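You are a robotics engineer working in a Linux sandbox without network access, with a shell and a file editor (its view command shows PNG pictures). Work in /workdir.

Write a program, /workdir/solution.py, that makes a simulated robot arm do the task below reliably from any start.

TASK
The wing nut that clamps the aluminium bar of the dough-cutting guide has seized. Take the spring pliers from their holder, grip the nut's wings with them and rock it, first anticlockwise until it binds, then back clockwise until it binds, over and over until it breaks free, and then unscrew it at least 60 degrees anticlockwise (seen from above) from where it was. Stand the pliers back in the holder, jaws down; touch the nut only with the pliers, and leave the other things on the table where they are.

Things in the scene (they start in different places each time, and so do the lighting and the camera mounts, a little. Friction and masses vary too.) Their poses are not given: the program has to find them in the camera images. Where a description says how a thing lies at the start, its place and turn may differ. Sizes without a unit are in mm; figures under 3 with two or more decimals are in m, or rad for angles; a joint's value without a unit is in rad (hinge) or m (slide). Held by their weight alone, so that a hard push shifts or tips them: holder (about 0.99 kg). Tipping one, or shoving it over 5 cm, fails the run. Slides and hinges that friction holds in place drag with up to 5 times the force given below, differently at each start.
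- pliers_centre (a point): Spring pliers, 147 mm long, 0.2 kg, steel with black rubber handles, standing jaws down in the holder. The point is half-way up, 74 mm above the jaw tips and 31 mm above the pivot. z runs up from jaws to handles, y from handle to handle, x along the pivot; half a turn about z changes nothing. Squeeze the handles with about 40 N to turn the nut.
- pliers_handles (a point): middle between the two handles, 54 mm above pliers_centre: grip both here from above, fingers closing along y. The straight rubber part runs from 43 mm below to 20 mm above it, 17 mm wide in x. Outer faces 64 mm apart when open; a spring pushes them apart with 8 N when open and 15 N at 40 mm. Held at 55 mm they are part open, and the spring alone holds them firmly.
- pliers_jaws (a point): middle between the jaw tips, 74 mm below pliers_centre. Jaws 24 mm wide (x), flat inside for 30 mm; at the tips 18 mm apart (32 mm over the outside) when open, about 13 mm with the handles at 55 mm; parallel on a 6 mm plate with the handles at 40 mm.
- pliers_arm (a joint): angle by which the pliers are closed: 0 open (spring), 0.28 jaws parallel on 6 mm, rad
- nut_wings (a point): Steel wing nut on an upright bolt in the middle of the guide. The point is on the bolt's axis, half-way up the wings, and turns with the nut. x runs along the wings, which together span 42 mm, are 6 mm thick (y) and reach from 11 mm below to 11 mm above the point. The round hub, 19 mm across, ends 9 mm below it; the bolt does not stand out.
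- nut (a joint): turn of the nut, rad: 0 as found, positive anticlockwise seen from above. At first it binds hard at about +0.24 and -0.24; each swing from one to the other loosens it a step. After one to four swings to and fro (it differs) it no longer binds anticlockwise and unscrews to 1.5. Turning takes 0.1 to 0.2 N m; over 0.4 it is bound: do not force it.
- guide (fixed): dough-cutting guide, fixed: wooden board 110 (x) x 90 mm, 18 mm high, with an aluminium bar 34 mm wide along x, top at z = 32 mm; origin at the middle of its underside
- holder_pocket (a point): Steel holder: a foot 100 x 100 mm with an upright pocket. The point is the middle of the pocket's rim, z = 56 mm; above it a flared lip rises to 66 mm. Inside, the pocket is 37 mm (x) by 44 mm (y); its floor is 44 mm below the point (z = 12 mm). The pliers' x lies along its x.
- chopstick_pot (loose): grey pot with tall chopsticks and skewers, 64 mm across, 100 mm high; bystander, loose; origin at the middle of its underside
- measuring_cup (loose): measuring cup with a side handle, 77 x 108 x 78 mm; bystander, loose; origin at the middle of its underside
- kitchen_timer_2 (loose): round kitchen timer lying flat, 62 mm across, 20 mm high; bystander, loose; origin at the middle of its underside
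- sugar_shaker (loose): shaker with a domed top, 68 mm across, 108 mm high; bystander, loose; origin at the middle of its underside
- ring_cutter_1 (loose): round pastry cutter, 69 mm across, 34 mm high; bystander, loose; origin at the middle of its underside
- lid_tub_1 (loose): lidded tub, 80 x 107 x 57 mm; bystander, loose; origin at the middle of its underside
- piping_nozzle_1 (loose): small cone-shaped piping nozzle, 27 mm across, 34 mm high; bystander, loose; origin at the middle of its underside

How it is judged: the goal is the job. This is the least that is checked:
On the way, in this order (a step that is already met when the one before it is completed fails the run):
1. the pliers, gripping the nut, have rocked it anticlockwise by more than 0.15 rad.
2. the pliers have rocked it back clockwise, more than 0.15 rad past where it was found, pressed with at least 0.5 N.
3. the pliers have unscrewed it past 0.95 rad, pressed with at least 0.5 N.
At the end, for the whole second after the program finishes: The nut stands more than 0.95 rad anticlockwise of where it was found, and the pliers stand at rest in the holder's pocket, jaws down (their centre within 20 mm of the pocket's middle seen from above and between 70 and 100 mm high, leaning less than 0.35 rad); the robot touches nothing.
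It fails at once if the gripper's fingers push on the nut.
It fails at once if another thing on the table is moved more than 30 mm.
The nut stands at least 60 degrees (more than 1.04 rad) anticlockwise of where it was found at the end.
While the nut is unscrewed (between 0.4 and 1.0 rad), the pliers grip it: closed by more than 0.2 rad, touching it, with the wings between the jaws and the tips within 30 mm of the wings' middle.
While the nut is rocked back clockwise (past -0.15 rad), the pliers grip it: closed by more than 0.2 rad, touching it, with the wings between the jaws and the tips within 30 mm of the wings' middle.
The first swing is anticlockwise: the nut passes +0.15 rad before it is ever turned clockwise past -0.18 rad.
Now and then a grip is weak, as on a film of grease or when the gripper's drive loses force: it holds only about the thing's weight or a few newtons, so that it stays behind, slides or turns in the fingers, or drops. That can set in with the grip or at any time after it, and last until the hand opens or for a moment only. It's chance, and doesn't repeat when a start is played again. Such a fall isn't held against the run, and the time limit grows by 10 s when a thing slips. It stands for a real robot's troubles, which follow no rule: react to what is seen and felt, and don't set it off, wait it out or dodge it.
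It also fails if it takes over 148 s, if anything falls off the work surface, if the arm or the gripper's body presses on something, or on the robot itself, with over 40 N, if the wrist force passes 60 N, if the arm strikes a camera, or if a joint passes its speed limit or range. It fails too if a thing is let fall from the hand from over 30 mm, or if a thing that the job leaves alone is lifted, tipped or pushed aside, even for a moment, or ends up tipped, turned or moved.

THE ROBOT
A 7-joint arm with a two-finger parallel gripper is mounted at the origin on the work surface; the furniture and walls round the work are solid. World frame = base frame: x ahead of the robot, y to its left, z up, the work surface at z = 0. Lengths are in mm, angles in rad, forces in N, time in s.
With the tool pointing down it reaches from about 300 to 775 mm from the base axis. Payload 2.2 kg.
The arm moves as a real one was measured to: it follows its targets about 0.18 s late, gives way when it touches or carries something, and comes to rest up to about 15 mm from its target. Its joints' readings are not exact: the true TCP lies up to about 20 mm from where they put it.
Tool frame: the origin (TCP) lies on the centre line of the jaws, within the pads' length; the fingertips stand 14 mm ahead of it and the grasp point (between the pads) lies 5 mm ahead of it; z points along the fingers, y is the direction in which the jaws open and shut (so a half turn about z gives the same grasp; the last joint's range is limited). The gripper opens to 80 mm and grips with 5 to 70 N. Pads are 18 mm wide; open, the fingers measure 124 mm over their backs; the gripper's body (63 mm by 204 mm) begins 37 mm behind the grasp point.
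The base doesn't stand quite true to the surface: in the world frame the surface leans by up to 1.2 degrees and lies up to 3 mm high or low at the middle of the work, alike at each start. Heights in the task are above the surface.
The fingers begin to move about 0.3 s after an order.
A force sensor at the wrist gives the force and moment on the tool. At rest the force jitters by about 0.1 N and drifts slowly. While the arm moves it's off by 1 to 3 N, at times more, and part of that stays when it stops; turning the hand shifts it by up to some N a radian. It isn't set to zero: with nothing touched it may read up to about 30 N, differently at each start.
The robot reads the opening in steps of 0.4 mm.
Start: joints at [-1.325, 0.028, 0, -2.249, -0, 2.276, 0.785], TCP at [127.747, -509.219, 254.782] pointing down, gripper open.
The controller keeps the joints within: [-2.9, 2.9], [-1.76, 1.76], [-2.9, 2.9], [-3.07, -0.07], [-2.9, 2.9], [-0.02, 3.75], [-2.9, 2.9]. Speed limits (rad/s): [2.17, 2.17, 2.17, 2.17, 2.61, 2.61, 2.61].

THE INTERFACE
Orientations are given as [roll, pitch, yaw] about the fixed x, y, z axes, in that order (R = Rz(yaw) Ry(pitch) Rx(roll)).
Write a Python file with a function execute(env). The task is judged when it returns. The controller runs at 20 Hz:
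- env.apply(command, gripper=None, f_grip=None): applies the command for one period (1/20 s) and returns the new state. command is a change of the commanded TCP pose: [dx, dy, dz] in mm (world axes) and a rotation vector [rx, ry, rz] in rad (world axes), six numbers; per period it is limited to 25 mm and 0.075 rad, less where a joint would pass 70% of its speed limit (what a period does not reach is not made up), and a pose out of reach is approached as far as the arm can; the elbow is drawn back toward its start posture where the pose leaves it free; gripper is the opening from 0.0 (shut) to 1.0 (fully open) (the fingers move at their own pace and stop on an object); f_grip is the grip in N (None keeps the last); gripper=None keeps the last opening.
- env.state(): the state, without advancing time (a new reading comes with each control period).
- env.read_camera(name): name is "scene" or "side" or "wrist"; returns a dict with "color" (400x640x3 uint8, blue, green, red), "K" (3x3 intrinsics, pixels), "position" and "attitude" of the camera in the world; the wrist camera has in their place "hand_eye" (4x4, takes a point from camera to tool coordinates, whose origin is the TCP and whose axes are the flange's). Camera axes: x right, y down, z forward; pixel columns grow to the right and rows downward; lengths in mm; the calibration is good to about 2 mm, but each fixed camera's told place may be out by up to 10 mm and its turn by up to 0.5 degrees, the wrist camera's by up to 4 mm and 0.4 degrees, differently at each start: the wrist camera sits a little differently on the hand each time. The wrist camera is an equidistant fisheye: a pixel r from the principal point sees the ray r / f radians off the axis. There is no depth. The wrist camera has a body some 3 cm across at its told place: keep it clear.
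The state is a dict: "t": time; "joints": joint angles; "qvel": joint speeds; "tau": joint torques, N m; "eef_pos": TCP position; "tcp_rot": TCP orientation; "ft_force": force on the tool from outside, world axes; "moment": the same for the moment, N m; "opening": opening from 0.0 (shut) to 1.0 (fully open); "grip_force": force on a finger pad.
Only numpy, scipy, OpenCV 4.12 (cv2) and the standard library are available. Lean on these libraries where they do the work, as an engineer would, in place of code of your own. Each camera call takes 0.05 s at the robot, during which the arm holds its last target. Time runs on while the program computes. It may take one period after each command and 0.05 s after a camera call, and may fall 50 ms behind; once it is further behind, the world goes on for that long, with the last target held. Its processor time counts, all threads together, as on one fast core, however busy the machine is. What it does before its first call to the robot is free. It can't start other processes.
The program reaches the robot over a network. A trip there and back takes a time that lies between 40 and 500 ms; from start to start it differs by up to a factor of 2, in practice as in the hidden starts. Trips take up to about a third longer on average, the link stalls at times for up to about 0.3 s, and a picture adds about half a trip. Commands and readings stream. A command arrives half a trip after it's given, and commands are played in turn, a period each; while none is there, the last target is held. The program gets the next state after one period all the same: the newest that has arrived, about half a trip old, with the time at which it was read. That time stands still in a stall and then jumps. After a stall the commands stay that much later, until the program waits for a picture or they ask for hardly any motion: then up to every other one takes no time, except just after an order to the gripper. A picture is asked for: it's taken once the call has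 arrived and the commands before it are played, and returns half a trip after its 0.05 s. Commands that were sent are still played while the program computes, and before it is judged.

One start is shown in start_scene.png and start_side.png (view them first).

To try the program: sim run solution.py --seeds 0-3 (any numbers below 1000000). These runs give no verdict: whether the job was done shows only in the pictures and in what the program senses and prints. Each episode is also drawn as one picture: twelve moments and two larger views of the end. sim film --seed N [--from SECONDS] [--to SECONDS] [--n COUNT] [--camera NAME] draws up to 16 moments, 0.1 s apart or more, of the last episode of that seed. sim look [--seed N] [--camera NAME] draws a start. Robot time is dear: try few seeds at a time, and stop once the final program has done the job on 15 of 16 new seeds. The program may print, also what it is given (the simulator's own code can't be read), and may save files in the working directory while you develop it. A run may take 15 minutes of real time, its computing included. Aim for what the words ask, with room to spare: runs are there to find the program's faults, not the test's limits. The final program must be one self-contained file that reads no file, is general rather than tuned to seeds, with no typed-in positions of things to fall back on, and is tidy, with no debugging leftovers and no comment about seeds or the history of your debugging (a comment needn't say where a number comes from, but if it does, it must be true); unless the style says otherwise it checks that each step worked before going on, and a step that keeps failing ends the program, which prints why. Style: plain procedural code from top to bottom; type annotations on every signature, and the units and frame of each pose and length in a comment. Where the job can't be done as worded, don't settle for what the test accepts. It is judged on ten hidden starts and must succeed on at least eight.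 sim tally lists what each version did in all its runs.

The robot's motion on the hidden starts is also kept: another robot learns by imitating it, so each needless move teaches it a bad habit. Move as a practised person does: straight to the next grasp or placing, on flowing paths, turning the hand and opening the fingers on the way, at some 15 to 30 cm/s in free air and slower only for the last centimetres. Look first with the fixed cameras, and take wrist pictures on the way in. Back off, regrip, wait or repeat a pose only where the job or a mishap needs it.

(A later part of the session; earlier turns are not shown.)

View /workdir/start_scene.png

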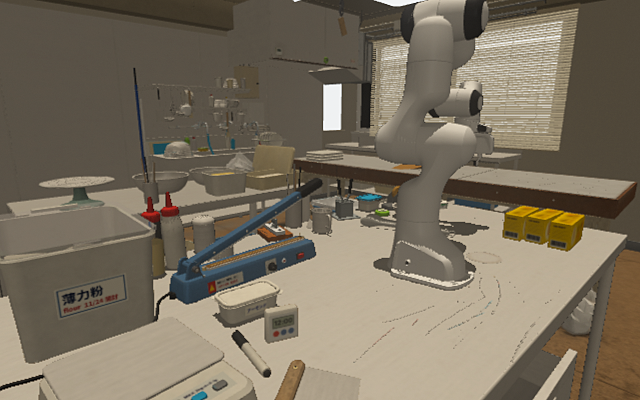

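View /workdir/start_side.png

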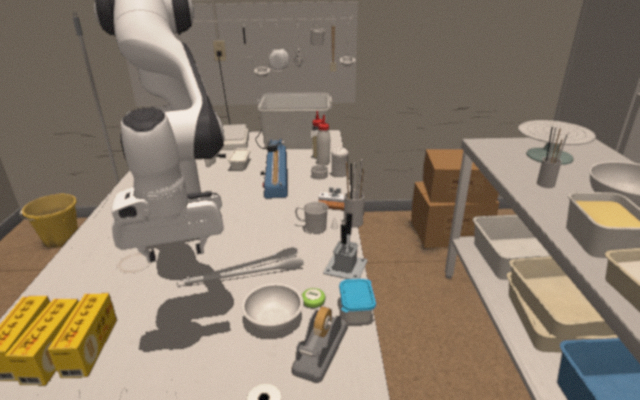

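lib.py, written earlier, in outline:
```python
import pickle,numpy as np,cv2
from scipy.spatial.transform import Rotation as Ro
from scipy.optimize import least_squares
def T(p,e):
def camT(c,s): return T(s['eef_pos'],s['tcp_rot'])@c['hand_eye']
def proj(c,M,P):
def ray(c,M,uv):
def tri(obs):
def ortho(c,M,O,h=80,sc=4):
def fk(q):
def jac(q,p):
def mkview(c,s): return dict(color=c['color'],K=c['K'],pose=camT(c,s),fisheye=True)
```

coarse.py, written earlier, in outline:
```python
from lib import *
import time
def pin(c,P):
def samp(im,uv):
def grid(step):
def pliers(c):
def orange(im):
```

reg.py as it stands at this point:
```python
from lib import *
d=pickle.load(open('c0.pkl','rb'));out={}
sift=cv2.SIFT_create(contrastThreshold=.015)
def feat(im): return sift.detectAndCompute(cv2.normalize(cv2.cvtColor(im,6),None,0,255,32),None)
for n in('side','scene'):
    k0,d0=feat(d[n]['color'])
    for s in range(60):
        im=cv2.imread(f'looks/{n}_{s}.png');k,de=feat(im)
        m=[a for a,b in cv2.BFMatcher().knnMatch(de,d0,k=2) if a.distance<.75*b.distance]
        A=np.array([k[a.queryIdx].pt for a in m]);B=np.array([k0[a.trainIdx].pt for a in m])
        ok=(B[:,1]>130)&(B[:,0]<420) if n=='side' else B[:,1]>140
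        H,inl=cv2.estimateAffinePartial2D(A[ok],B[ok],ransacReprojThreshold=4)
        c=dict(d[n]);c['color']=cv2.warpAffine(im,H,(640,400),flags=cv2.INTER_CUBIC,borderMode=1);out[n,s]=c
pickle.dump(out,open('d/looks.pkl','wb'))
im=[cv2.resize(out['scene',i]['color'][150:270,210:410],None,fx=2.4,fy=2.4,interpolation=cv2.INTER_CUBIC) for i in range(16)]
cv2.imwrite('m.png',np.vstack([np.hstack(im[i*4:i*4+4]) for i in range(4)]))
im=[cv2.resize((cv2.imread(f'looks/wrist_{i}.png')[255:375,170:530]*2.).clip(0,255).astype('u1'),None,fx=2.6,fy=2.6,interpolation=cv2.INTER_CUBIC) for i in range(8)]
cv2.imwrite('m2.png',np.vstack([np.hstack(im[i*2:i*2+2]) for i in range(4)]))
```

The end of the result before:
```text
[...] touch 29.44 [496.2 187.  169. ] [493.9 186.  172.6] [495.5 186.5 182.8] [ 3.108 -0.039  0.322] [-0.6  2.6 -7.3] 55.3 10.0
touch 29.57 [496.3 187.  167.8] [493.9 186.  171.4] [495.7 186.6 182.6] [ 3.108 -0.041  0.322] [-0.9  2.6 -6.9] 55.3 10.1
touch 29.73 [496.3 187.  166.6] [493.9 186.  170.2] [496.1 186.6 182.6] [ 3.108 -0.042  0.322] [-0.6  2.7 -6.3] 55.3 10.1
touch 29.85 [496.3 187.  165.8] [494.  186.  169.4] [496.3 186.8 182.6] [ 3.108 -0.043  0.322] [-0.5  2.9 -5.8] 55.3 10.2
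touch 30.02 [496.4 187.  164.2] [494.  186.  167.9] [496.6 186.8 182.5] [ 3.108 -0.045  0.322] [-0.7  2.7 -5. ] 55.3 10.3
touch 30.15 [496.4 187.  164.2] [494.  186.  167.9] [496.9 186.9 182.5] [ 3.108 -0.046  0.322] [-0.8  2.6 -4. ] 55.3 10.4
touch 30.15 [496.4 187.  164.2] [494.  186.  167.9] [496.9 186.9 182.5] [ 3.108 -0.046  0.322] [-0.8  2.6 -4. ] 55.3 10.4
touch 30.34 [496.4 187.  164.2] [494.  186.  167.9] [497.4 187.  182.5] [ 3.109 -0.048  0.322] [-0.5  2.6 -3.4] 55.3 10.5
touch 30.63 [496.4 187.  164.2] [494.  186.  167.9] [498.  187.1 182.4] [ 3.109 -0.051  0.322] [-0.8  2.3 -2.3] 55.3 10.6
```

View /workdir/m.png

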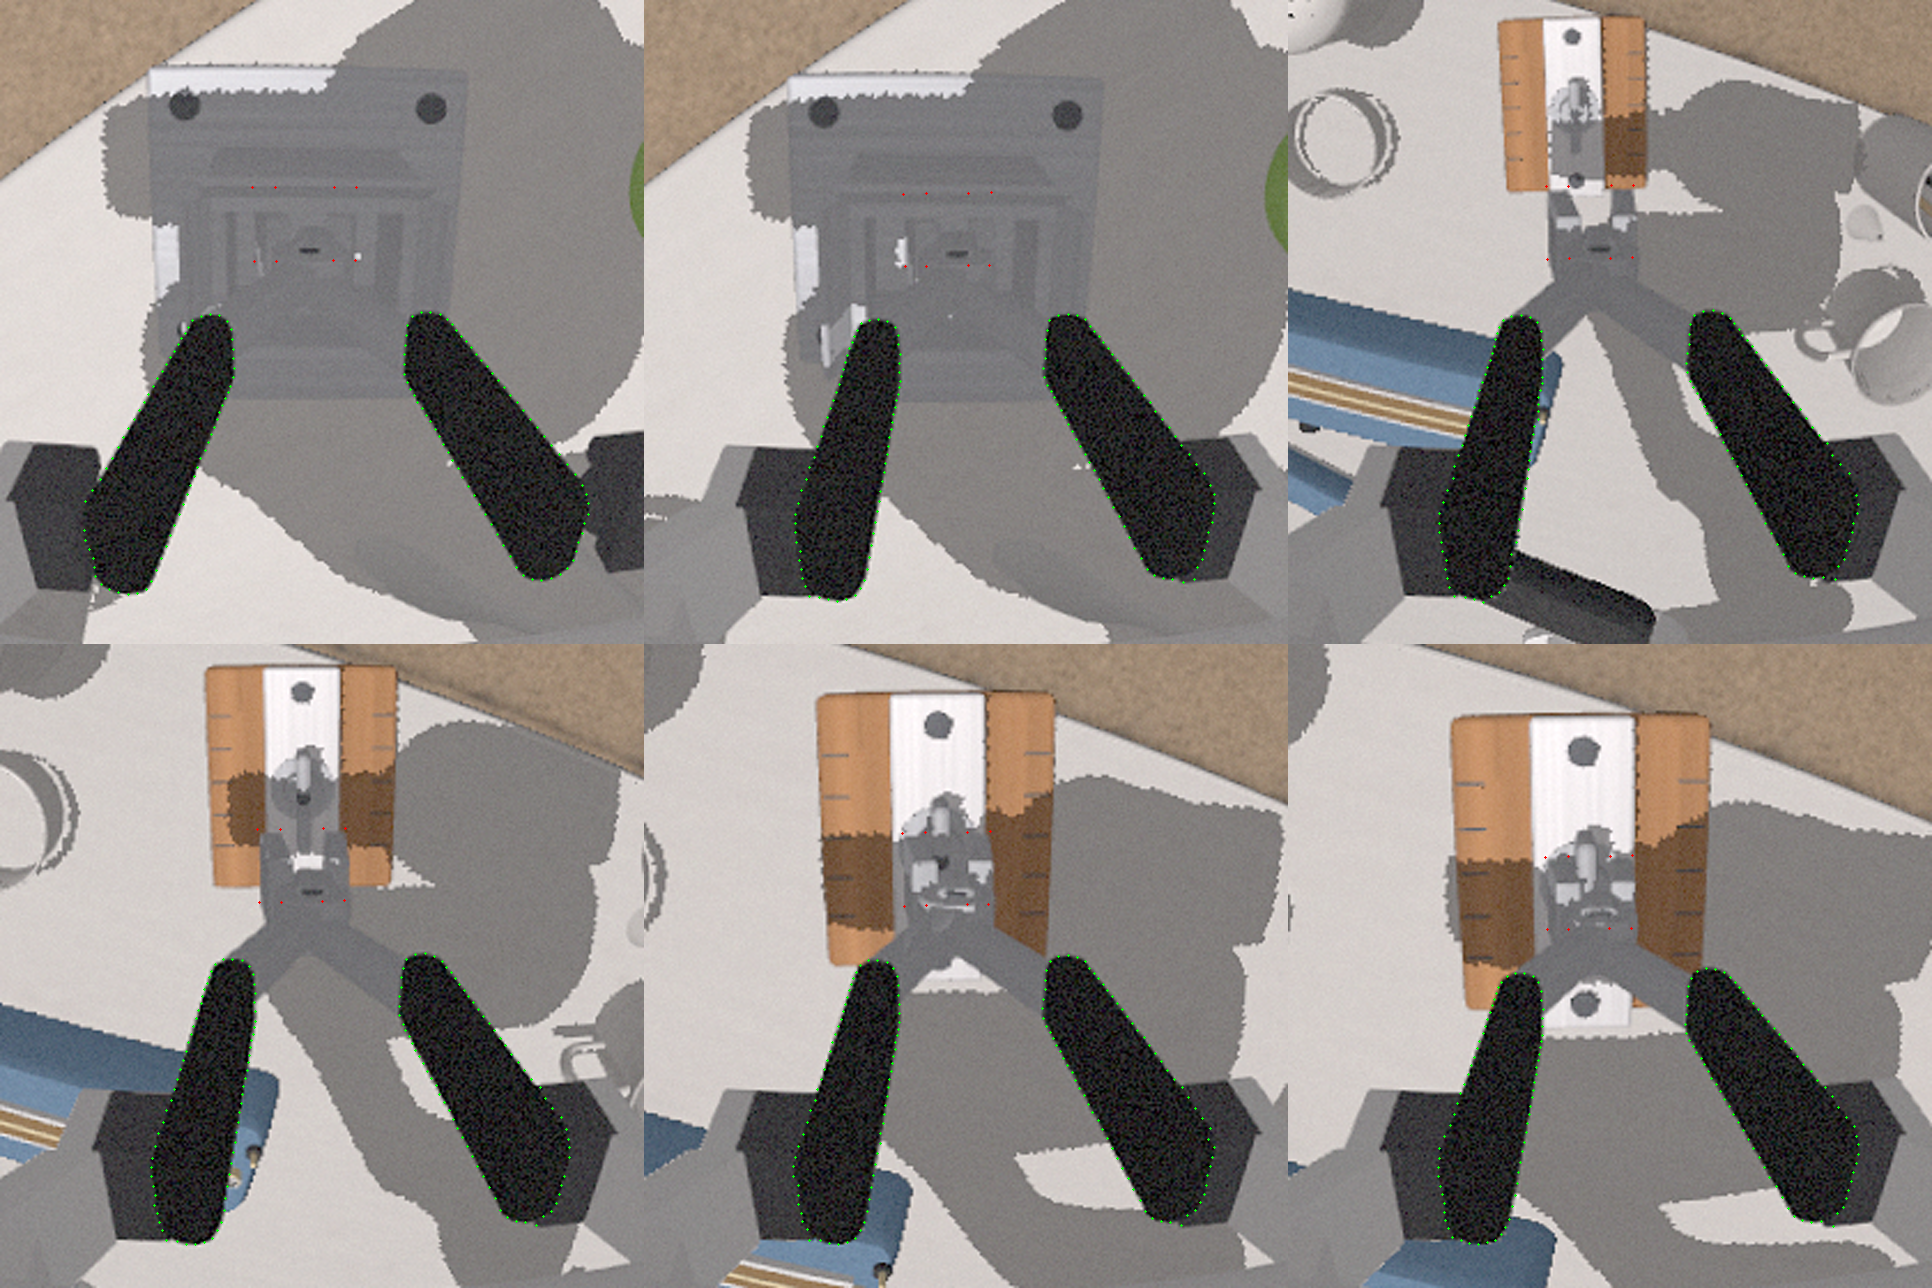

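```bash
cd /workdir; cat > solution.py <<'E'
"""Free the seized wing nut with the spring pliers, then stand the pliers back in their holder.

Lengths are in mm, angles in rad, forces in N, torques in N m. A pose is a 4x4 matrix that takes points from the
named frame into the world frame (as the joint readings place it) unless its comment says otherwise.
Pliers frame: origin between the handles where they are gripped, z up the handles, y from handle to handle.
Guide frame: origin in the middle of the board's underside, z up the bolt, x along the bar.
"""
import itertools
from dataclasses import dataclass
from typing import Any

import cv2
import numpy as np
from scipy.ndimage import gaussian_filter1d, map_coordinates
from scipy.optimize import least_squares
from scipy.spatial.transform import Rotation

Array = np.ndarray

PERIOD = 0.05  # s per command
LAG = 14  # periods until a command shows in the readings
FREE_SPEED = 280.0  # mm/s
GRIP_FORCE = 40.0  # N
STROKE = 80.0  # mm, widest opening of the fingers
CARRY_OPENING = 55.0  # mm, handles part open and held by their spring

GRASP_AHEAD = 5.0  # mm from the TCP to the grasp point, along tool z
JAW_TIPS = np.array([0.0, 0.0, -128.0])  # mm, pliers frame
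PIVOT_DEPTH = 85.0  # mm from the pliers' origin down to the pivot
SHUT = 0.28  # rad by which the pliers are closed when the jaws are parallel on the wings
HANDLES_HEIGHT = 140.0  # mm above the table of the pliers' origin in the holder

# Heights in mm above the table. The chopsticks, the tallest things near the work, reach about 240 mm.
VIEW_HEIGHT = 285.0  # TCP, for the look at the pliers
CARRY_HEIGHT = 262.0  # jaw tips, on the way across
HOVER_HEIGHT = 84.0  # jaw tips, for the last look at the nut
BITE_HEIGHT = 51.0  # jaw tips on the wings, which stand free from 46 to 66 mm

BIND_ANGLE = 0.24  # rad either way at which the seized nut binds
BIND_TORQUE = 0.4  # N m
GOAL_ANGLE = 1.25  # rad, between the 60 degrees asked for and the end of the nut's travel


class Failure(Exception):
    """The job cannot go on; the message says why."""


@dataclass
class View:
    """One picture and the camera that took it."""
    color: Array  # blue, green, red
    K: Array  # intrinsics, pixels
    pose: Array  # camera pose
    fisheye: bool


@dataclass
class Arm:
    """What the program knows of the robot."""
    env: Any
    state: dict  # newest readings
    command: Array  # TCP pose last sent
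    aim: Array  # TCP pose wanted
    trim: Array  # command minus aim, to make up for friction and sag: world mm and rotation vector
    history: list  # (aim, trim) of each period so far


# ---------------------------------------------------------------- geometry

def pose(position: Any = (0, 0, 0), rotvec: Any = (0, 0, 0)) -> Array:
    """Pose from a position in mm and a rotation vector in rad."""
    matrix = np.eye(4)
    matrix[:3, :3] = Rotation.from_rotvec(rotvec).as_matrix()
    matrix[:3, 3] = position
    return matrix


def transform(frame: Array, points: Any) -> Array:
    """Points (mm) given in a frame, expressed in that frame's parent."""
    return np.asarray(points, float) @ frame[:3, :3].T + frame[:3, 3]


def difference(a: Array, b: Array) -> Array:
    """The move from pose b to pose a: shift in mm and rotation vector, world axes."""
    return np.r_[a[:3, 3] - b[:3, 3], Rotation.from_matrix(a[:3, :3] @ b[:3, :3].T).as_rotvec()]


def moved(start: Array, move: Any) -> Array:
    """A pose after a move (shift in mm and rotation vector, world axes)."""
    end = pose(start[:3, 3] + move[:3], move[3:])
    end[:3, :3] = end[:3, :3] @ start[:3, :3]
    return end


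def at_height(start: Array, z: float) -> Array:
    """The same pose at world height z (mm)."""
    return moved(start, [0, 0, z - start[2, 3], 0, 0, 0])


def facing_out(frame: Array) -> Array:
    """Of a pose and its half turn about z, the one whose x points away from the base: the wrist has room there."""
    return frame if frame[:2, 0] @ frame[:2, 3] >= 0 else frame @ pose(rotvec=[0, 0, np.pi])


def lean(frame: Array) -> float:
    """Angle (rad) between a frame's z and its parent's z."""
    return float(np.arccos(np.clip(frame[2, 2], -1, 1)))


IDEAL_HOLD = pose([0, 0, GRASP_AHEAD], [np.pi, 0, 0])  # pliers pose in the tool frame; it is its own inverse


# ---------------------------------------------------------------- pictures

def project(view: View, points: Array) -> Array:
    """Pixels at which world points (mm) appear."""
    seen = transform(np.linalg.inv(view.pose), points)
    if view.fisheye:
        off_axis = np.maximum(np.hypot(seen[..., 0], seen[..., 1]), 1e-9)
        scale = np.arctan2(off_axis, seen[..., 2]) / off_axis
    else:
        scale = 1 / np.maximum(seen[..., 2], 1.0)
    return seen[..., :2] * (view.K[0, 0] * scale)[..., None] + view.K[:2, 2]


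def sample(image: Array, pixels: Array) -> Array:
    """Values of a one-channel image at fractional pixels."""
    return map_coordinates(image, [pixels[..., 1], pixels[..., 0]], order=1, mode="nearest")


def floor_grid(centre: Any, half_x: float, half_y: float, step: float) -> Array:
    """A level grid of world points (mm) around a centre."""
    x, y = np.meshgrid(np.arange(-half_x, half_x + 1, step), np.arange(-half_y, half_y + 1, step), indexing="ij")
    return np.stack([x, y, np.zeros_like(x)], -1) + centre


def work_area(step: float) -> Array:
    """Grid of world points (mm) on the table ahead of the robot, within its reach."""
    return floor_grid([500.0, 0.0, 0.0], 200.0, 450.0, step)


def brightness(view: View) -> Array:
    """The picture in grey, lightly smoothed."""
    return cv2.GaussianBlur(view.color.astype(np.float32).mean(2), (0, 0), 0.6)


def wood_colour(view: View) -> tuple[Array, Array]:
    """Per pixel, how like the guide's orange wood it is (0 to 1, also in shadow), and its excess of red."""
    blue, green, red = cv2.split(cv2.GaussianBlur(view.color.astype(np.float32), (0, 0), 0.8) + 3)
    warm, yellow = np.log(red / green), np.log(green / blue)
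    white = (green > np.percentile(green[::4, ::4], 80)) & (np.abs(warm) < 0.25) & (np.abs(yellow) < 0.3)
    warm_cast, yellow_cast = np.median(warm[white]), np.median(yellow[white])
    warm, yellow = warm - warm_cast, yellow - yellow_cast
    wood = np.clip((warm - 0.24) / 0.16, 0, 1) * (yellow > 0.25 * warm) * (yellow < 1.7 * warm)
    return wood.astype(np.float32), red - green * np.exp(warm_cast)


def edge_profiles(image: Array, pixels: Array, normals: Array, reach: float) -> tuple[Array, Array]:
    """Offsets (pixels, four to a pixel) along each normal, and the image's values there."""
    offsets = np.arange(-reach - 2, reach + 2.01, 0.25)
    sideways = np.array([-1.0, 0.0, 1.0])[:, None] * (normals[:, ::-1] * [1, -1])[:, None, None]
    spots = pixels[:, None, None] + offsets[:, None, None] * normals[:, None, None] + sideways
    return offsets, sample(image, spots).mean(2)


# ---------------------------------------------------------------- finding the pliers

def handle_line(heights: Array, yaw: float, outward: float = 0.0) -> Array:
    """Points (mm, world axes, from the pliers' origin) up both open handles, or further outward: [handle, point]."""
    spread = 27.5 + heights * SHUT / 2 + outward
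    return np.array([np.stack([-np.sin(yaw) * spread * s, np.cos(yaw) * spread * s, heights], 1) for s in (1, -1)])


def spot_pliers(view: View) -> Array:
    """Rough pliers pose from a fixed camera: two dark upright strokes that end where handles end."""
    level = np.log(brightness(view) + 8)
    strokes = cv2.morphologyEx(level, cv2.MORPH_BLACKHAT, np.ones((1, 15)))
    places = work_area(4.0).reshape(-1, 3) + [0, 0, HANDLES_HEIGHT]
    places = places[sample(cv2.dilate(strokes, np.ones((15, 25))), project(view, places)) > 0.35]
    best, found = 0.45, None
    heights = np.array([-37.0, -24.0, -11.0, 2.0, 14.0, 35.0, -60.0])  # five on the rubber, then one past each end
    for yaw in np.arange(-np.pi / 2, np.pi / 2, np.pi / 18):
        dark = sample(strokes, project(view, places[:, None, None] + handle_line(heights, yaw)))
        score = dark[..., :5].mean((1, 2)) + dark[..., :5].min((1, 2)) / 2 - dark[..., 5:].min(1).mean(1) / 2
        if score.max(initial=0) > best:
            best, found = score.max(), pose(places[score.argmax()], [0, 0, yaw])
    if found is None:
        raise Failure("the side camera shows no pliers")
    return facing_out(found)


def search_pliers(view: View, near: Array) -> Array:
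    """Pliers pose near a rough one that best puts both handles on black in a wrist picture."""
    level = np.log(brightness(view) + 4)
    places = floor_grid(near[:3, 3], 68.0, 68.0, 4.0).reshape(-1, 1, 1, 3)
    best, found = -np.inf, near
    for yaw in np.arctan2(near[1, 0], near[0, 0]) + np.linspace(-0.75, 0.75, 11):
        on = sample(level, project(view, places + handle_line(np.array([-36.0, -18.0, 0.0, 14.0]), yaw)))
        beside = np.hstack([handle_line(np.array([-36.0]), yaw, -16), handle_line(np.array([14.0]), yaw, 14)])
        score = sample(level, project(view, places + beside)).mean((1, 2)) - on.mean((1, 2)) - on.max((1, 2))
        if score.max() > best:
            best, found = score.max(), pose(places[score.argmax(), 0, 0], [0, 0, yaw])
    return facing_out(found)


def handle_surface() -> Array:
    """Points (mm, from the pivot, pliers shut) on the +y handle's rubber: a box with rounded edges."""
    turn, rise = np.meshgrid(np.arange(12) * np.pi / 6, np.linspace(-1.3, 1.3, 7))
    ball = np.stack([np.cos(turn) * np.cos(rise), np.sin(turn) * np.cos(rise), np.sin(rise)], -1).reshape(-1, 3)
    corners = np.array(list(itertools.product((-4.9, 4.9), (14.7, 16.4), (45.4, 101.3))))
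    return (corners[:, None] + 3.6 * ball).reshape(-1, 3)


def swing_handles(points: Array, closed: float) -> Array:
    """Handle points (mm, from the pivot, pliers shut) in the pliers frame when closed by the given angle."""
    angle = np.sign(points[:, 1]) * (closed - SHUT) / 2
    x, y, z = points.T
    return np.stack([x, y * np.cos(angle) - z * np.sin(angle), y * np.sin(angle) + z * np.cos(angle) - PIVOT_DEPTH], 1)


def handle_outline(view: View, pliers: Array, closed: float) -> tuple[Array, Array]:
    """Handle points (mm, from the pivot, pliers shut) on the outline seen, and their outward normals in the picture."""
    points, normals = [], []
    for side in (1, -1):
        surface = handle_surface() * [1, side, 1]
        seen = transform(np.linalg.inv(view.pose) @ pliers, swing_handles(surface, closed))
        flat = seen[:, :2] / seen[:, 2:]
        hull = cv2.convexHull(flat.astype(np.float32), returnPoints=False)[:, 0]
        hull = np.r_[hull, hull[0]]
        arc = np.r_[0, np.cumsum(np.linalg.norm(np.diff(flat[hull], axis=0), axis=1))]
        even = np.linspace(0, arc[-1], 70, endpoint=False)
        ring = np.stack([np.interp(even, arc, column) for column in surface[hull].T], 1)
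        pixels = project(view, transform(pliers, swing_handles(ring, closed)))
        tangents = np.roll(pixels, -1, 0) - np.roll(pixels, 1, 0)
        points.append(ring)
        normals.append(tangents[:, ::-1] * [1, -1] / np.linalg.norm(tangents, axis=1, keepdims=True))
    return np.vstack(points), np.vstack(normals)


def fit_pliers(view: View, guess: Array, closed: float, reaches: tuple = (14, 8, 4, 2.5)) -> Array | None:
    """Pliers pose that lays the handles' outline on the black in a wrist picture; None if it does not fit."""
    grey = brightness(view)
    leeway = np.array([30, 30, 30, 0.2, 0.2, 0.5, 0.01])  # shift (mm), turn and closing (rad) that cost one pixel
    change = np.zeros(7)
    for reach in reaches:
        pliers = guess @ pose(change[:3], change[3:6])
        points, normals = handle_outline(view, pliers, closed + change[6])
        pixels = project(view, transform(pliers, swing_handles(points, closed + change[6])))
        offsets, profiles = edge_profiles(grey, pixels, normals, reach)
        black = np.percentile(profiles[:, :8].mean(1), 30)
        inner, outer = profiles[:, :-16], profiles[:, 16:]
        contrast = np.log((outer + 4) / (np.maximum(inner, black) + 4)) * (inner < 1.5 * black + 6)
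        at_edge = np.abs(np.arange(len(offsets)) - 8 - contrast.argmax(1)[:, None]) <= 6
        steepest = (gaussian_filter1d(profiles, 2, axis=1, order=1) * at_edge).argmax(1)
        good = contrast.max(1) > 0.4
        if good.sum() < 50:
            return None
        edges = pixels + offsets[steepest, None] * normals

        def misfit(x: Array) -> Array:
            model = transform(guess @ pose(x[:3], x[3:6]), swing_handles(points, closed + x[6]))
            return np.r_[np.sum((project(view, model) - edges) * normals, 1)[good], x / leeway]

        fit = least_squares(misfit, change, loss="soft_l1", f_scale=0.5, x_scale=leeway, max_nfev=10, ftol=1e-2)
        change = fit.x
    return guess @ pose(change[:3], change[3:6]) if np.sum(np.abs(fit.fun[:-7]) < 1) >= 80 else None


# ---------------------------------------------------------------- finding the guide

def spot_guide(views: list[View]) -> Array:
    """Rough guide pose (its turn unknown): the place on the table that looks like wood to both fixed cameras."""
    places = work_area(6.0)
    score = np.ones(places.shape[:2])
    for view in views:
        wood = sample(wood_colour(view)[0], project(view, places + [0, 0, 12]))
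        score *= cv2.GaussianBlur(wood, (0, 0), 6) + 0.02
    if score.max() < 0.002:
        raise Failure("the fixed cameras show no guide")
    return pose(places.reshape(-1, 3)[score.argmax()])


def search_guide(view: View, near: Array) -> Array:
    """Guide pose near a rough one that best matches two strips of wood in a wrist picture."""
    places = floor_grid(near[:3, 3], 200.0, 200.0, 2.5)
    wood = sample(wood_colour(view)[0], project(view, places + [0, 0, 18]))
    patch = floor_grid([0, 0, 0], 80.0, 80.0, 2.5)
    best, found = -np.inf, near
    for yaw in np.arange(-np.pi / 2, np.pi / 2, np.pi / 24):
        along, across, _ = np.moveaxis(np.abs(transform(pose(rotvec=[0, 0, -yaw]), patch)), 2, 0)
        strips = (along < 55) & (across < 45) & (across > 17)
        around = (along < 65) & (across < 57) & ~strips
        score = cv2.filter2D(wood, -1, (strips / strips.sum() - around / around.sum()).astype(np.float32))
        if score.max() > best:
            best, found = score.max(), pose(places.reshape(-1, 3)[score.argmax()], [0, 0, yaw])
    return facing_out(found)


def wood_outline(eye: Array) -> tuple[Array, Array]:
    """Points where the wood ends as seen from eye, and the directions out of the wood (all mm, guide frame)."""
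    rows = []
    for s in (1, -1):
        for x in np.arange(-48, 49, 4):
            rows.append([x, 45 * s, 0 if eye[1] * s > 45 else 18, 0, s, 0])
            rows.append([x, 17 * s, 18 if eye[1] * s > 17 else 32, 0, -s, 0])
        for y in np.r_[-40:-23:2, 24:41:2]:
            rows.append([55 * s, y, 0 if eye[0] * s > 55 else 18, s, 0, 0])
    return np.array(rows, float)[:, :3], np.array(rows, float)[:, 3:]


def fit_guide(view: View, guess: Array) -> Array | None:
    """Guide pose that lays the wood's outline on a wrist picture; None if it does not fit."""
    wood, red = wood_colour(view)
    level = pose(guess[:3, 3], [0, 0, np.arctan2(guess[1, 0], guess[0, 0])])
    change = np.zeros(6)
    for reach in (9, 4, 2.5):
        guide = level @ pose(change[:3], change[3:])
        points, outward = wood_outline(transform(np.linalg.inv(guide), view.pose[:3, 3]))
        pixels = project(view, transform(guide, points))
        tangents = project(view, transform(guide, points + np.cross(outward, [0, 0, 1]))) - pixels
        normals = tangents[:, ::-1] * [1, -1] / np.linalg.norm(tangents, axis=1, keepdims=True)
        offsets, reds = edge_profiles(red, pixels, normals, reach)
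        _, woods = edge_profiles(wood, pixels, normals, reach)
        leaves_wood = woods[:, :-16] - woods[:, 16:] > 0.4
        fall = -gaussian_filter1d(reds, 2.5, axis=1, order=1)[:, 8:-8] * leaves_wood
        good = fall.max(1) > 0
        if good.sum() < 50:
            return None
        edges = pixels + offsets[8 + fall.argmax(1), None] * normals

        def misfit(x: Array) -> Array:
            model = transform(level @ pose(x[:3], x[3:]), points)
            return np.r_[np.sum((project(view, model) - edges) * normals, 1)[good], x[3:5] / 0.02]

        fit = least_squares(misfit, change, loss="soft_l1", f_scale=0.5, x_scale=[1, 1, 2, 0.02, 0.02, 0.01],
                            max_nfev=10, ftol=1e-2)
        change = fit.x
    return level @ pose(change[:3], change[3:]) if np.sum(np.abs(fit.fun[:-2]) < 1) >= 55 else None


# ---------------------------------------------------------------- moving and sensing

def tcp(state: dict) -> Array:
    """TCP pose as read."""
    return pose(state["eef_pos"], Rotation.from_euler("xyz", state["tcp_rot"]).as_rotvec())


def miss(aim: Array, actual: Array, point: Array) -> Array:
    """How far a point (mm, tool frame) falls short of its aim: world x and y (mm), and yaw (rad) as last of six."""
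    shift = transform(aim, point) - transform(actual, point)
    return np.r_[shift[:2], 0, 0, 0, difference(aim, actual)[5]]


def tick(arm: Arm, aim: Array, opening: float | None = None, steered: Array | None = None) -> None:
    """One period towards a TCP pose; opening in mm. The trim steers the given point (mm, tool frame) onto its aim."""
    if steered is not None:
        old_aim, old_trim = arm.history[-LAG]
        under_way = (arm.trim - old_trim) * [1, 1, 0, 0, 0, 1]
        arm.trim = arm.trim + 2.0 * PERIOD * (miss(old_aim, tcp(arm.state), steered) - under_way)
    command = moved(aim, arm.trim)
    gripper = None if opening is None else opening / STROKE
    arm.state = arm.env.apply(difference(command, arm.command), gripper=gripper, f_grip=GRIP_FORCE)
    arm.command, arm.aim = command, aim
    arm.history.append((aim, arm.trim))


def pause(arm: Arm, seconds: float, opening: float | None = None) -> None:
    """Keep the aim while the arm or the fingers (opening in mm) catch up."""
    for _ in range(round(seconds / PERIOD)):
        tick(arm, arm.aim, opening)


def path(start: Array, stations: list[Array], speed: float, braking: float) -> list[Array]:
    """TCP poses, one a period, through the stations with rounded corners; speed in mm/s, braking in mm/s^2."""
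    weights = np.array([1, 1, 1, 250, 250, 250])  # a radian counts as 250 mm
    corners = np.array([difference(station, start) for station in [start, *stations]]) * weights
    along = np.r_[0, np.cumsum(np.linalg.norm(np.diff(corners, axis=0), axis=1) + 1e-3)]
    line = np.stack([np.interp(np.linspace(0, along[-1], 301), along, column) for column in corners.T], 1)
    padded = np.pad(line, ((150, 150), (0, 0)), mode="reflect", reflect_type="odd")
    line = gaussian_filter1d(padded, min(30 * 300 / along[-1], 22), axis=0)[150:-150]
    steps = np.linalg.norm(np.diff(line, axis=0), axis=1) + 1e-6
    done = np.cumsum(steps) - steps / 2
    pace = np.minimum(speed, np.sqrt(2 * np.minimum(700 * done, braking * (steps.sum() - done))))
    times = np.r_[0, np.cumsum(steps / pace)]
    ticks = np.linspace(0, times[-1], int(times[-1] / PERIOD) + 2)[1:]
    return [moved(start, move / weights) for move in np.stack([np.interp(ticks, times, c) for c in line.T], 1)]


def glide(arm: Arm, stations: list[Array], opening: float | None = None) -> None:
    """Move through TCP poses in free air, letting the trim fade; opening in mm."""
    for aim in path(arm.aim, stations, FREE_SPEED, 400.0):
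        arm.trim = 0.9 * arm.trim
        tick(arm, aim, opening)


def settle(arm: Arm, point: Array, tolerance: float) -> None:
    """Steer a point (mm, tool frame) until it is within tolerance (mm) of its aim seen from above, for 3 s at most."""
    for _ in range(60):
        if np.linalg.norm(miss(arm.aim, tcp(arm.state), point)[:2]) < tolerance:
            return
        tick(arm, arm.aim, steered=point if len(arm.history) >= LAG and at_rest(arm) else None)


def at_rest(arm: Arm) -> bool:
    """Whether the aim that the readings now show lay straight above the present one."""
    return bool(np.linalg.norm(difference(arm.aim, arm.history[-LAG][0])[:2]) < 2.5)


def rebase(arm: Arm) -> None:
    """Take the resting arm's read pose as its aim, so that the next move starts from where it is."""
    arm.aim = tcp(arm.state)
    arm.trim = difference(arm.command, arm.aim)
    arm.history.extend([(arm.aim, arm.trim)] * LAG)


def fixed_view(arm: Arm, name: str) -> View:
    """Picture from a fixed camera."""
    shot = arm.env.read_camera(name)
    attitude = Rotation.from_euler("xyz", shot["attitude"]).as_rotvec()
    return View(shot["color"], shot["K"], pose(shot["position"], attitude), False)


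def wrist_view(arm: Arm) -> View:
    """Picture from the wrist camera once the arm has come to rest."""
    pause(arm, 0.3)
    shot = arm.env.read_camera("wrist")
    arm.state = arm.env.state()
    return View(shot["color"], shot["K"], tcp(arm.state) @ shot["hand_eye"], True)


def finger_gap(arm: Arm) -> float:
    """Opening of the fingers, mm."""
    return arm.state["opening"] * STROKE


def see_hold(arm: Arm, view: View, expected: Array) -> Array:
    """Pliers pose in the tool frame, from a wrist picture."""
    closed = SHUT * (64 - finger_gap(arm)) / 24
    pliers = fit_pliers(view, tcp(arm.state) @ expected, closed)
    if pliers is None:
        raise Failure("the pliers are not seen in the hand")
    hold = np.linalg.inv(tcp(arm.state)) @ pliers
    print("hold", difference(IDEAL_HOLD @ hold, np.eye(4)).round(3))
    return hold


def hand_for(frame: Array, height: float, hold: Array, turn: float = 0.0) -> Array:
    """TCP pose that puts the held pliers' tips at a height (mm) on a frame's z axis, turned (rad) about it."""
    return frame @ pose([0, 0, height] - JAW_TIPS, [0, 0, turn]) @ np.linalg.inv(hold)


# ---------------------------------------------------------------- the job

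def take_pliers(arm: Arm, rough: Array) -> Array:
    """Grip the pliers standing near a rough pose; returns the pose they stood in."""
    glide(arm, [at_height(rough @ IDEAL_HOLD, VIEW_HEIGHT)], STROKE)
    view = wrist_view(arm)
    pliers = fit_pliers(view, search_pliers(view, rough), 0.0)
    if pliers is None:
        raise Failure("no pliers")
    print("pliers", difference(pliers, np.eye(4)).round(3), "rough", difference(rough, np.eye(4)).round(2))
    grasp = pliers @ IDEAL_HOLD
    for aim in path(arm.aim, [grasp @ pose([0, 0, -95]), grasp], FREE_SPEED, 150.0):
        tick(arm, aim)
    pause(arm, 0.4)
    settle(arm, np.zeros(3), 2.0)
    print("at grasp", round(arm.state["t"], 1), difference(tcp(arm.state), grasp).round(3))
    for _ in range(40):
        tick(arm, arm.aim, CARRY_OPENING)
        if finger_gap(arm) < CARRY_OPENING + 4:
            break
    return pliers


def execute(env: Any) -> None:
    """Do the job."""
    np.set_printoptions(suppress=True, linewidth=200)
    state = env.state()
    start = tcp(state)
    arm = Arm(env, state, start, start, np.zeros(6), [(start, np.zeros(6))] * LAG)
    side, scene = fixed_view(arm, "side"), fixed_view(arm, "scene")
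    wrist_view(arm)
    rough = spot_guide([side, scene])
    stand = take_pliers(arm, spot_pliers(side))
    top = CARRY_HEIGHT + 133
    glide(arm, [at_height(arm.aim, top), hand_for(rough, CARRY_HEIGHT, IDEAL_HOLD)])
    view = wrist_view(arm)
    hold = see_hold(arm, view, IDEAL_HOLD)
    guide = fit_guide(view, search_guide(view, rough))
    print("guide", difference(guide, np.eye(4)).round(3), rough[:3, 3])
    glide(arm, [hand_for(guide, 235, hold), hand_for(guide, HOVER_HEIGHT, hold)])
    view = wrist_view(arm)
    hold = see_hold(arm, view, hold)
    guide = fit_guide(view, guide)
    tips = transform(hold, JAW_TIPS)
    print("guide", difference(guide, np.eye(4)).round(3), "tips", transform(np.linalg.inv(guide) @ tcp(arm.state), tips).round(1), arm.state["t"])
    rebase(arm)
    zero = arm.state["moment"].copy()
    for aim in path(arm.aim, [hand_for(guide, 73, hold)], 40, 150.0):
        tick(arm, aim)
    settle(arm, tips, 1.5)
    for aim in path(arm.aim, [hand_for(guide, BITE_HEIGHT, hold)], 30, 150.0):
        tick(arm, aim, steered=tips)
    pause(arm, 0.3)
    pause(arm, 1.5, 0.0)
    view = wrist_view(arm)
    h2 = see_hold(arm, view, hold)
    print("bite", finger_gap(arm), arm.state["grip_force"], transform(np.linalg.inv(guide) @ tcp(arm.state) @ h2, JAW_TIPS).round(1), arm.state["t"])
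    turn, sign = 0.0, 1
    for swing in range(12):
        while True:
            turn += sign * (0.02 if turn * sign < 0.21 or turn > 0.36 else 0.002)
            tick(arm, hand_for(guide, BITE_HEIGHT, hold, turn))
            if (zero - arm.state["moment"])[2] * sign > BIND_TORQUE or turn > GOAL_ANGLE or turn < -0.4:
                break
        print("swing", swing, round(turn, 3), arm.state["t"])
        if turn > GOAL_ANGLE:
            break
        sign = -sign
    view = wrist_view(arm)
    see_hold(arm, view, hold)
    pause(arm, 0.7, CARRY_OPENING)
    base = stand @ pose(JAW_TIPS)
    glide(arm, [at_height(arm.aim, top), hand_for(base, CARRY_HEIGHT - 12, hold), hand_for(base, 75, hold)])
    view = wrist_view(arm)
    hold = see_hold(arm, view, hold)
    rebase(arm)
    for aim in path(arm.aim, [hand_for(base, 58, hold), hand_for(base, 0, hold)], 60, 100.0):
        tick(arm, aim)
    pause(arm, 0.3)
    pause(arm, 0.8, STROKE)
    glide(arm, [at_height(arm.aim, 240)])
    view = wrist_view(arm)
    print("end", difference(fit_pliers(view, search_pliers(view, stand), 0.0), stand).round(3))
E
python3 - <<'E'
import numpy as np
s=open('/workdir/solution.py').read()
E
cat > wrap.py <<'E'


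_execute = execute
def execute(env):
    import pickle, traceback, hashlib
    log, pics = [], []
    class Rec:
        def state(self): return env.state()
        def apply(self, c, gripper=None, f_grip=None):
            s = env.apply(c, gripper=gripper, f_grip=f_grip); log.append((np.array(c), gripper, s)); return s
        def read_camera(self, n):
            c = env.read_camera(n); pics.append((n, c, env.state())); return c
    try: _execute(Rec())
    except Exception: print(traceback.format_exc())
    k = '%d' % abs(pics[0][1]['position'].sum() * 1000) if pics and 'position' in pics[0][1] else 'x'
    print('saved', k); pickle.dump((log, pics), open('/workdir/d/r_%s.pkl' % k, 'wb'))
E
cat > go.sh <<'E'
#!/bin/bash
cd /workdir; cat ${2:-solution.py} wrap.py > dev.py; sim run dev.py --seeds $1 | tee last.txt
python3 - <<'P'
import re,os
seed=None
for l in open('/workdir/last.txt'):
    m=re.match(r'seed (\d+):',l)
    if m: seed=m[1]
    m=re.search(r'saved (\w+)',l)
    if m and os.path.exists(f'/workdir/d/r_{m[1]}.pkl'): os.rename(f'/workdir/d/r_{m[1]}.pkl',f'/workdir/d/run{seed}.pkl')
P
E
chmod +x go.sh
cat > g.py <<'E'
from lib import *
import solution as S,time
print(S.IDEAL_HOLD@S.IDEAL_HOLD)
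def V(c,s=None): return S.View(c['color'],c['K'],camT(c,s) if s else T(c['position'],c['attitude']),s is not None)
l,p,N=pickle.load(open('d/s0b.pkl','rb'))
t=time.time();v=V(*p[0]);g=S.search_pliers(v,T([450,-230,140],[0,0,-.2]));print(p6(g),time.time()-t,p6(S.fit_pliers(v,g,0)),time.time()-t)
for i in (3,4,5,6):
    t=time.time();v=V(*p[i]);g=S.search_guide(v,T([450,200,0],[0,0,0]));print(p6(g),time.time()-t,p6(S.fit_guide(v,g)),time.time()-t)
o=pickle.load(open('d/looks.pkl','rb'))
import coarse
for s in range(60):
    a,b=V(o['side',s]),V(o['scene',s]);print(s,p6(S.spot_pliers(a))[[0,1,5]],coarse.pliers(o['side',s])[1:4].round(2),S.spot_guide([a,b])[:2,3],coarse.guide([o['side',s],o['scene',s]])[1:3])
P=S.path(T([480,-260,145],[np.pi,0,-.5]),[T([480,-260,395],[np.pi,0,-.5]),T([480,160,395],[np.pi,0,0])],280,400);print(len(P),np.array([p6(x) for x in P[::4]]))
E
OMP_NUM_THREADS=1 python3 g.py
```

```text
[[ 1.  0.  0.  0.]
 [ 0.  1.  0. -0.]
 [ 0. -0.  1.  0.]
 [ 0.  0.  0.  1.]]
[ 486.   -266.    140.     -0.      0.     -0.65] 0.023537874221801758 [ 484.6   -260.6    151.3     -0.037   -0.013   -0.553] 0.05807065963745117
[505.    185.      0.     -0.      0.      0.262] 0.053504228591918945 [503.4   185.1    -2.4     0.007   0.005   0.324] 0.0786898136138916
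[505.    185.      0.     -0.      0.      0.393] 0.05021071434020996 [502.5   184.8    -2.7    -0.023  -0.025   0.325] 0.07547378540039062
[505.    187.5     0.     -0.      0.      0.393] 0.05224967002868652 [501.3   186.5    -1.     -0.016  -0.036   0.33 ] 0.07956790924072266
[502.5   187.5     0.     -0.      0.      0.393] 0.05192375183105469 [500.6   186.9    -0.7    -0.016  -0.02    0.33 ] 0.07854747772216797
0 [ 480.    -258.      -0.524] [ 480.   -258.     -0.52] [450. 180.] [450. 186.]
1 [448.  54.   0.] [448.  54.   0.] [ 468. -306.] [ 462. -312.]
2 [ 444.    -182.      -0.698] [ 444.  -178.    -0.7] [450.  66.] [450.  66.]
3 [ 436.    -150.       0.524] [ 436.   -154.      0.35] [432. 210.] [426. 210.]
4 [ 440.    -166.       0.524] [ 440.   -166.      0.52] [486. 204.] [486. 204.]
5 [ 476.    -226.      -0.349] [ 476.   -226.     -0.17] [426. 234.] [426. 228.]
6 [ 460.    -270.      -0.175] [ 460.   -270.     -0.17] [486.  78.] [486.  84.]
7 [444.    110.     -0.524] [444.   110.    -0.52] [ 480. -258.] [ 480. -258.]
8 [ 456.    -270.       0.349] [ 456.   -270.      0.35] [414.  48.] [414.  48.]
9 [416.    198.     -0.175] [416.   198.    -0.17] [ 462. -210.] [ 456. -216.]
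10 [ 436. -150.    0.] [ 436. -150.    0.] [444. 204.] [432. 228.]
11 [ 408.    -138.      -0.349] [ 408.   -138.     -0.35] [438. 216.] [432. 246.]
12 [ 488.    -214.      -0.349] [ 488.   -214.     -0.35] [468. 216.] [456. 228.]
13 [416.    134.     -0.349] [416.   134.    -0.35] [ 492. -258.] [ 486. -252.]
14 [500.    166.      0.349] [500.   166.     0.35] [ 486. -240.] [ 486. -240.]
15 [ 432.    -114.       0.524] [ 432.   -114.      0.52] [444. 168.] [444. 168.]
16 [452.    170.     -0.349] [452.   170.    -0.35] [ 462. -264.] [ 462. -270.]
17 [ 492.    -238.       0.349] [ 492.   -238.      0.35] [450. 198.] [456. 192.]
18 [488.    118.     -0.524] [488.   118.    -0.52] [ 408. -120.] [ 408. -126.]
19 [448.    222.     -0.698] [448.  222.   -0.7] [ 474. -258.] [ 474. -264.]
20 [416.    158.     -0.175] [416.   158.    -0.17] [ 432. -222.] [ 432. -222.]
21 [400.    126.      0.175] [400.   126.     0.17] [ 486. -210.] [ 480. -204.]
22 [468.    114.      0.175] [468.   114.     0.17] [ 468. -144.] [ 474. -144.]
23 [ 480.    -214.      -0.524] [ 480.   -214.     -0.52] [444. 174.] [444. 174.]
24 [ 428.    -294.      -0.349] [ 428.   -294.     -0.35] [450.  72.] [444.  60.]
25 [ 444.    -302.      -0.175] [ 444.   -306.     -0.17] [450.  96.] [450.  96.]
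26 [ 460.    -170.       0.349] [ 460.   -170.      0.35] [468. 138.] [474. 132.]
27 [512.    158.     -0.175] [512.   162.    -0.17] [ 480. -246.] [ 480. -246.]
28 [ 444.    -154.       0.698] [ 444.  -154.     0.7] [480.  66.] [486.  66.]
29 [480.    110.      0.175] [480.   110.     0.17] [ 468. -240.] [ 462. -246.]
30 [ 452.    -162.       0.175] [ 452.   -162.      0.17] [462. 144.] [462. 144.]
31 [452.    158.      0.698] [452.  162.    0.7] [ 504. -300.] [ 510. -306.]
32 [504. 166.   0.] [504. 166.   0.] [ 492. -264.] [ 504. -258.]
33 [484.  74.   0.] [484.  74.   0.] [ 384. -126.] [ 360. -114.]
34 [476.     70.     -0.349] [476.    66.    -0.35] [ 480. -258.] [ 480. -258.]
35 [436.     34.     -0.524] [436.    34.    -0.52] [ 462. -120.] [ 462. -120.]
36 [ 488. -218.    0.] [ 488. -218.    0.] [444. 162.] [438. 156.]
37 [ 448.    -326.       0.349] [ 448.   -326.      0.35] [474.  66.] [468.  66.]
38 [ 460.    -194.       0.698] [ 460.  -194.     0.7] [450. 180.] [444. 174.]
39 [412. 210.   0.] [412. 210.   0.] [ 492. -216.] [ 492. -216.]
40 [432.  58.   0.] [432.  58.   0.] [ 438. -234.] [ 432. -234.]
41 [488.    134.     -0.524] [488.   134.    -0.52] [ 438. -210.] [ 438. -210.]
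42 [480.    130.     -0.349] [480.   130.    -0.35] [ 444. -174.] [ 444. -174.]
43 [ 452.    -186.       0.873] [ 452.   -186.      0.87] [462. 126.] [462. 126.]
44 [ 440. -174.    0.] [ 440. -174.    0.] [444. 114.] [432. 120.]
45 [ 440.    -170.       0.349] [ 440.   -170.      0.35] [462. 180.] [462. 180.]
46 [ 492.    -278.       0.175] [ 492.   -278.      0.17] [480.  90.] [480.  90.]
47 [ 472.    -198.      -0.524] [ 472.   -198.     -0.52] [474.  78.] [474.  78.]
48 [ 424.    -154.       0.349] [ 424.   -154.      0.35] [462. 102.] [462. 102.]
49 [ 444.    -202.       0.175] [ 444.   -202.      0.17] [468. 126.] [468. 132.]
50 [ 476.    -190.       0.524] [ 476.   -190.      0.52] [420. 168.] [420. 168.]
51 [480.    102.     -0.175] [484.   110.    -0.35] [ 486. -276.] [ 486. -276.]
52 [428.     58.     -0.175] [428.    58.    -0.17] [ 408. -156.] [ 408. -162.]
53 [476.    266.      0.873] [476.   266.     0.87] [ 486. -204.] [ 486. -204.]
54 [400.    126.     -0.524] [400.   126.    -0.52] [ 498. -222.] [ 492. -222.]
55 [452. 102.   0.] [452. 102.   0.] [ 492. -246.] [ 492. -246.]
56 [ 444.    -218.       0.524] [ 444.   -218.      0.52] [420. 246.] [420. 246.]
57 [ 480.    -206.      -0.524] [ 480.   -206.     -0.52] [450.  90.] [450.  84.]
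58 [496.    110.     -0.349] [496.   110.    -0.17] [ 522. -252.] [ 528. -258.]
59 [480.    182.     -0.175] [480.   182.    -0.17] [ 444. -210.] [ 444. -216.]
58 [[ 480.    -260.     147.       3.142    0.       0.5  ]
 [ 480.    -260.     171.1      3.142    0.       0.5  ]
 [ 480.    -260.     221.2      3.142    0.       0.5  ]
 [ 480.    -260.     276.8      3.142    0.       0.5  ]
 [ 480.    -259.8    332.5      3.142    0.       0.5  ]
 [ 480.    -246.7    384.8      3.142    0.       0.484]
 [ 480.    -195.1    394.9      3.142    0.       0.423]
 [ 480.    -141.7    395.       3.142    0.       0.359]
 [ 480.     -88.3    395.       3.142    0.       0.296]
 [ 480.     -35.     395.       3.142    0.       0.232]
 [ 480.      18.4    395.       3.142    0.       0.169]
 [ 480.      71.7    395.       3.142    0.       0.105]
 [ 480.     115.9    395.       3.142    0.       0.053]
 [ 480.     144.9    395.       3.142    0.       0.018]
 [ 480.     158.6    395.       3.142    0.       0.002]]
```

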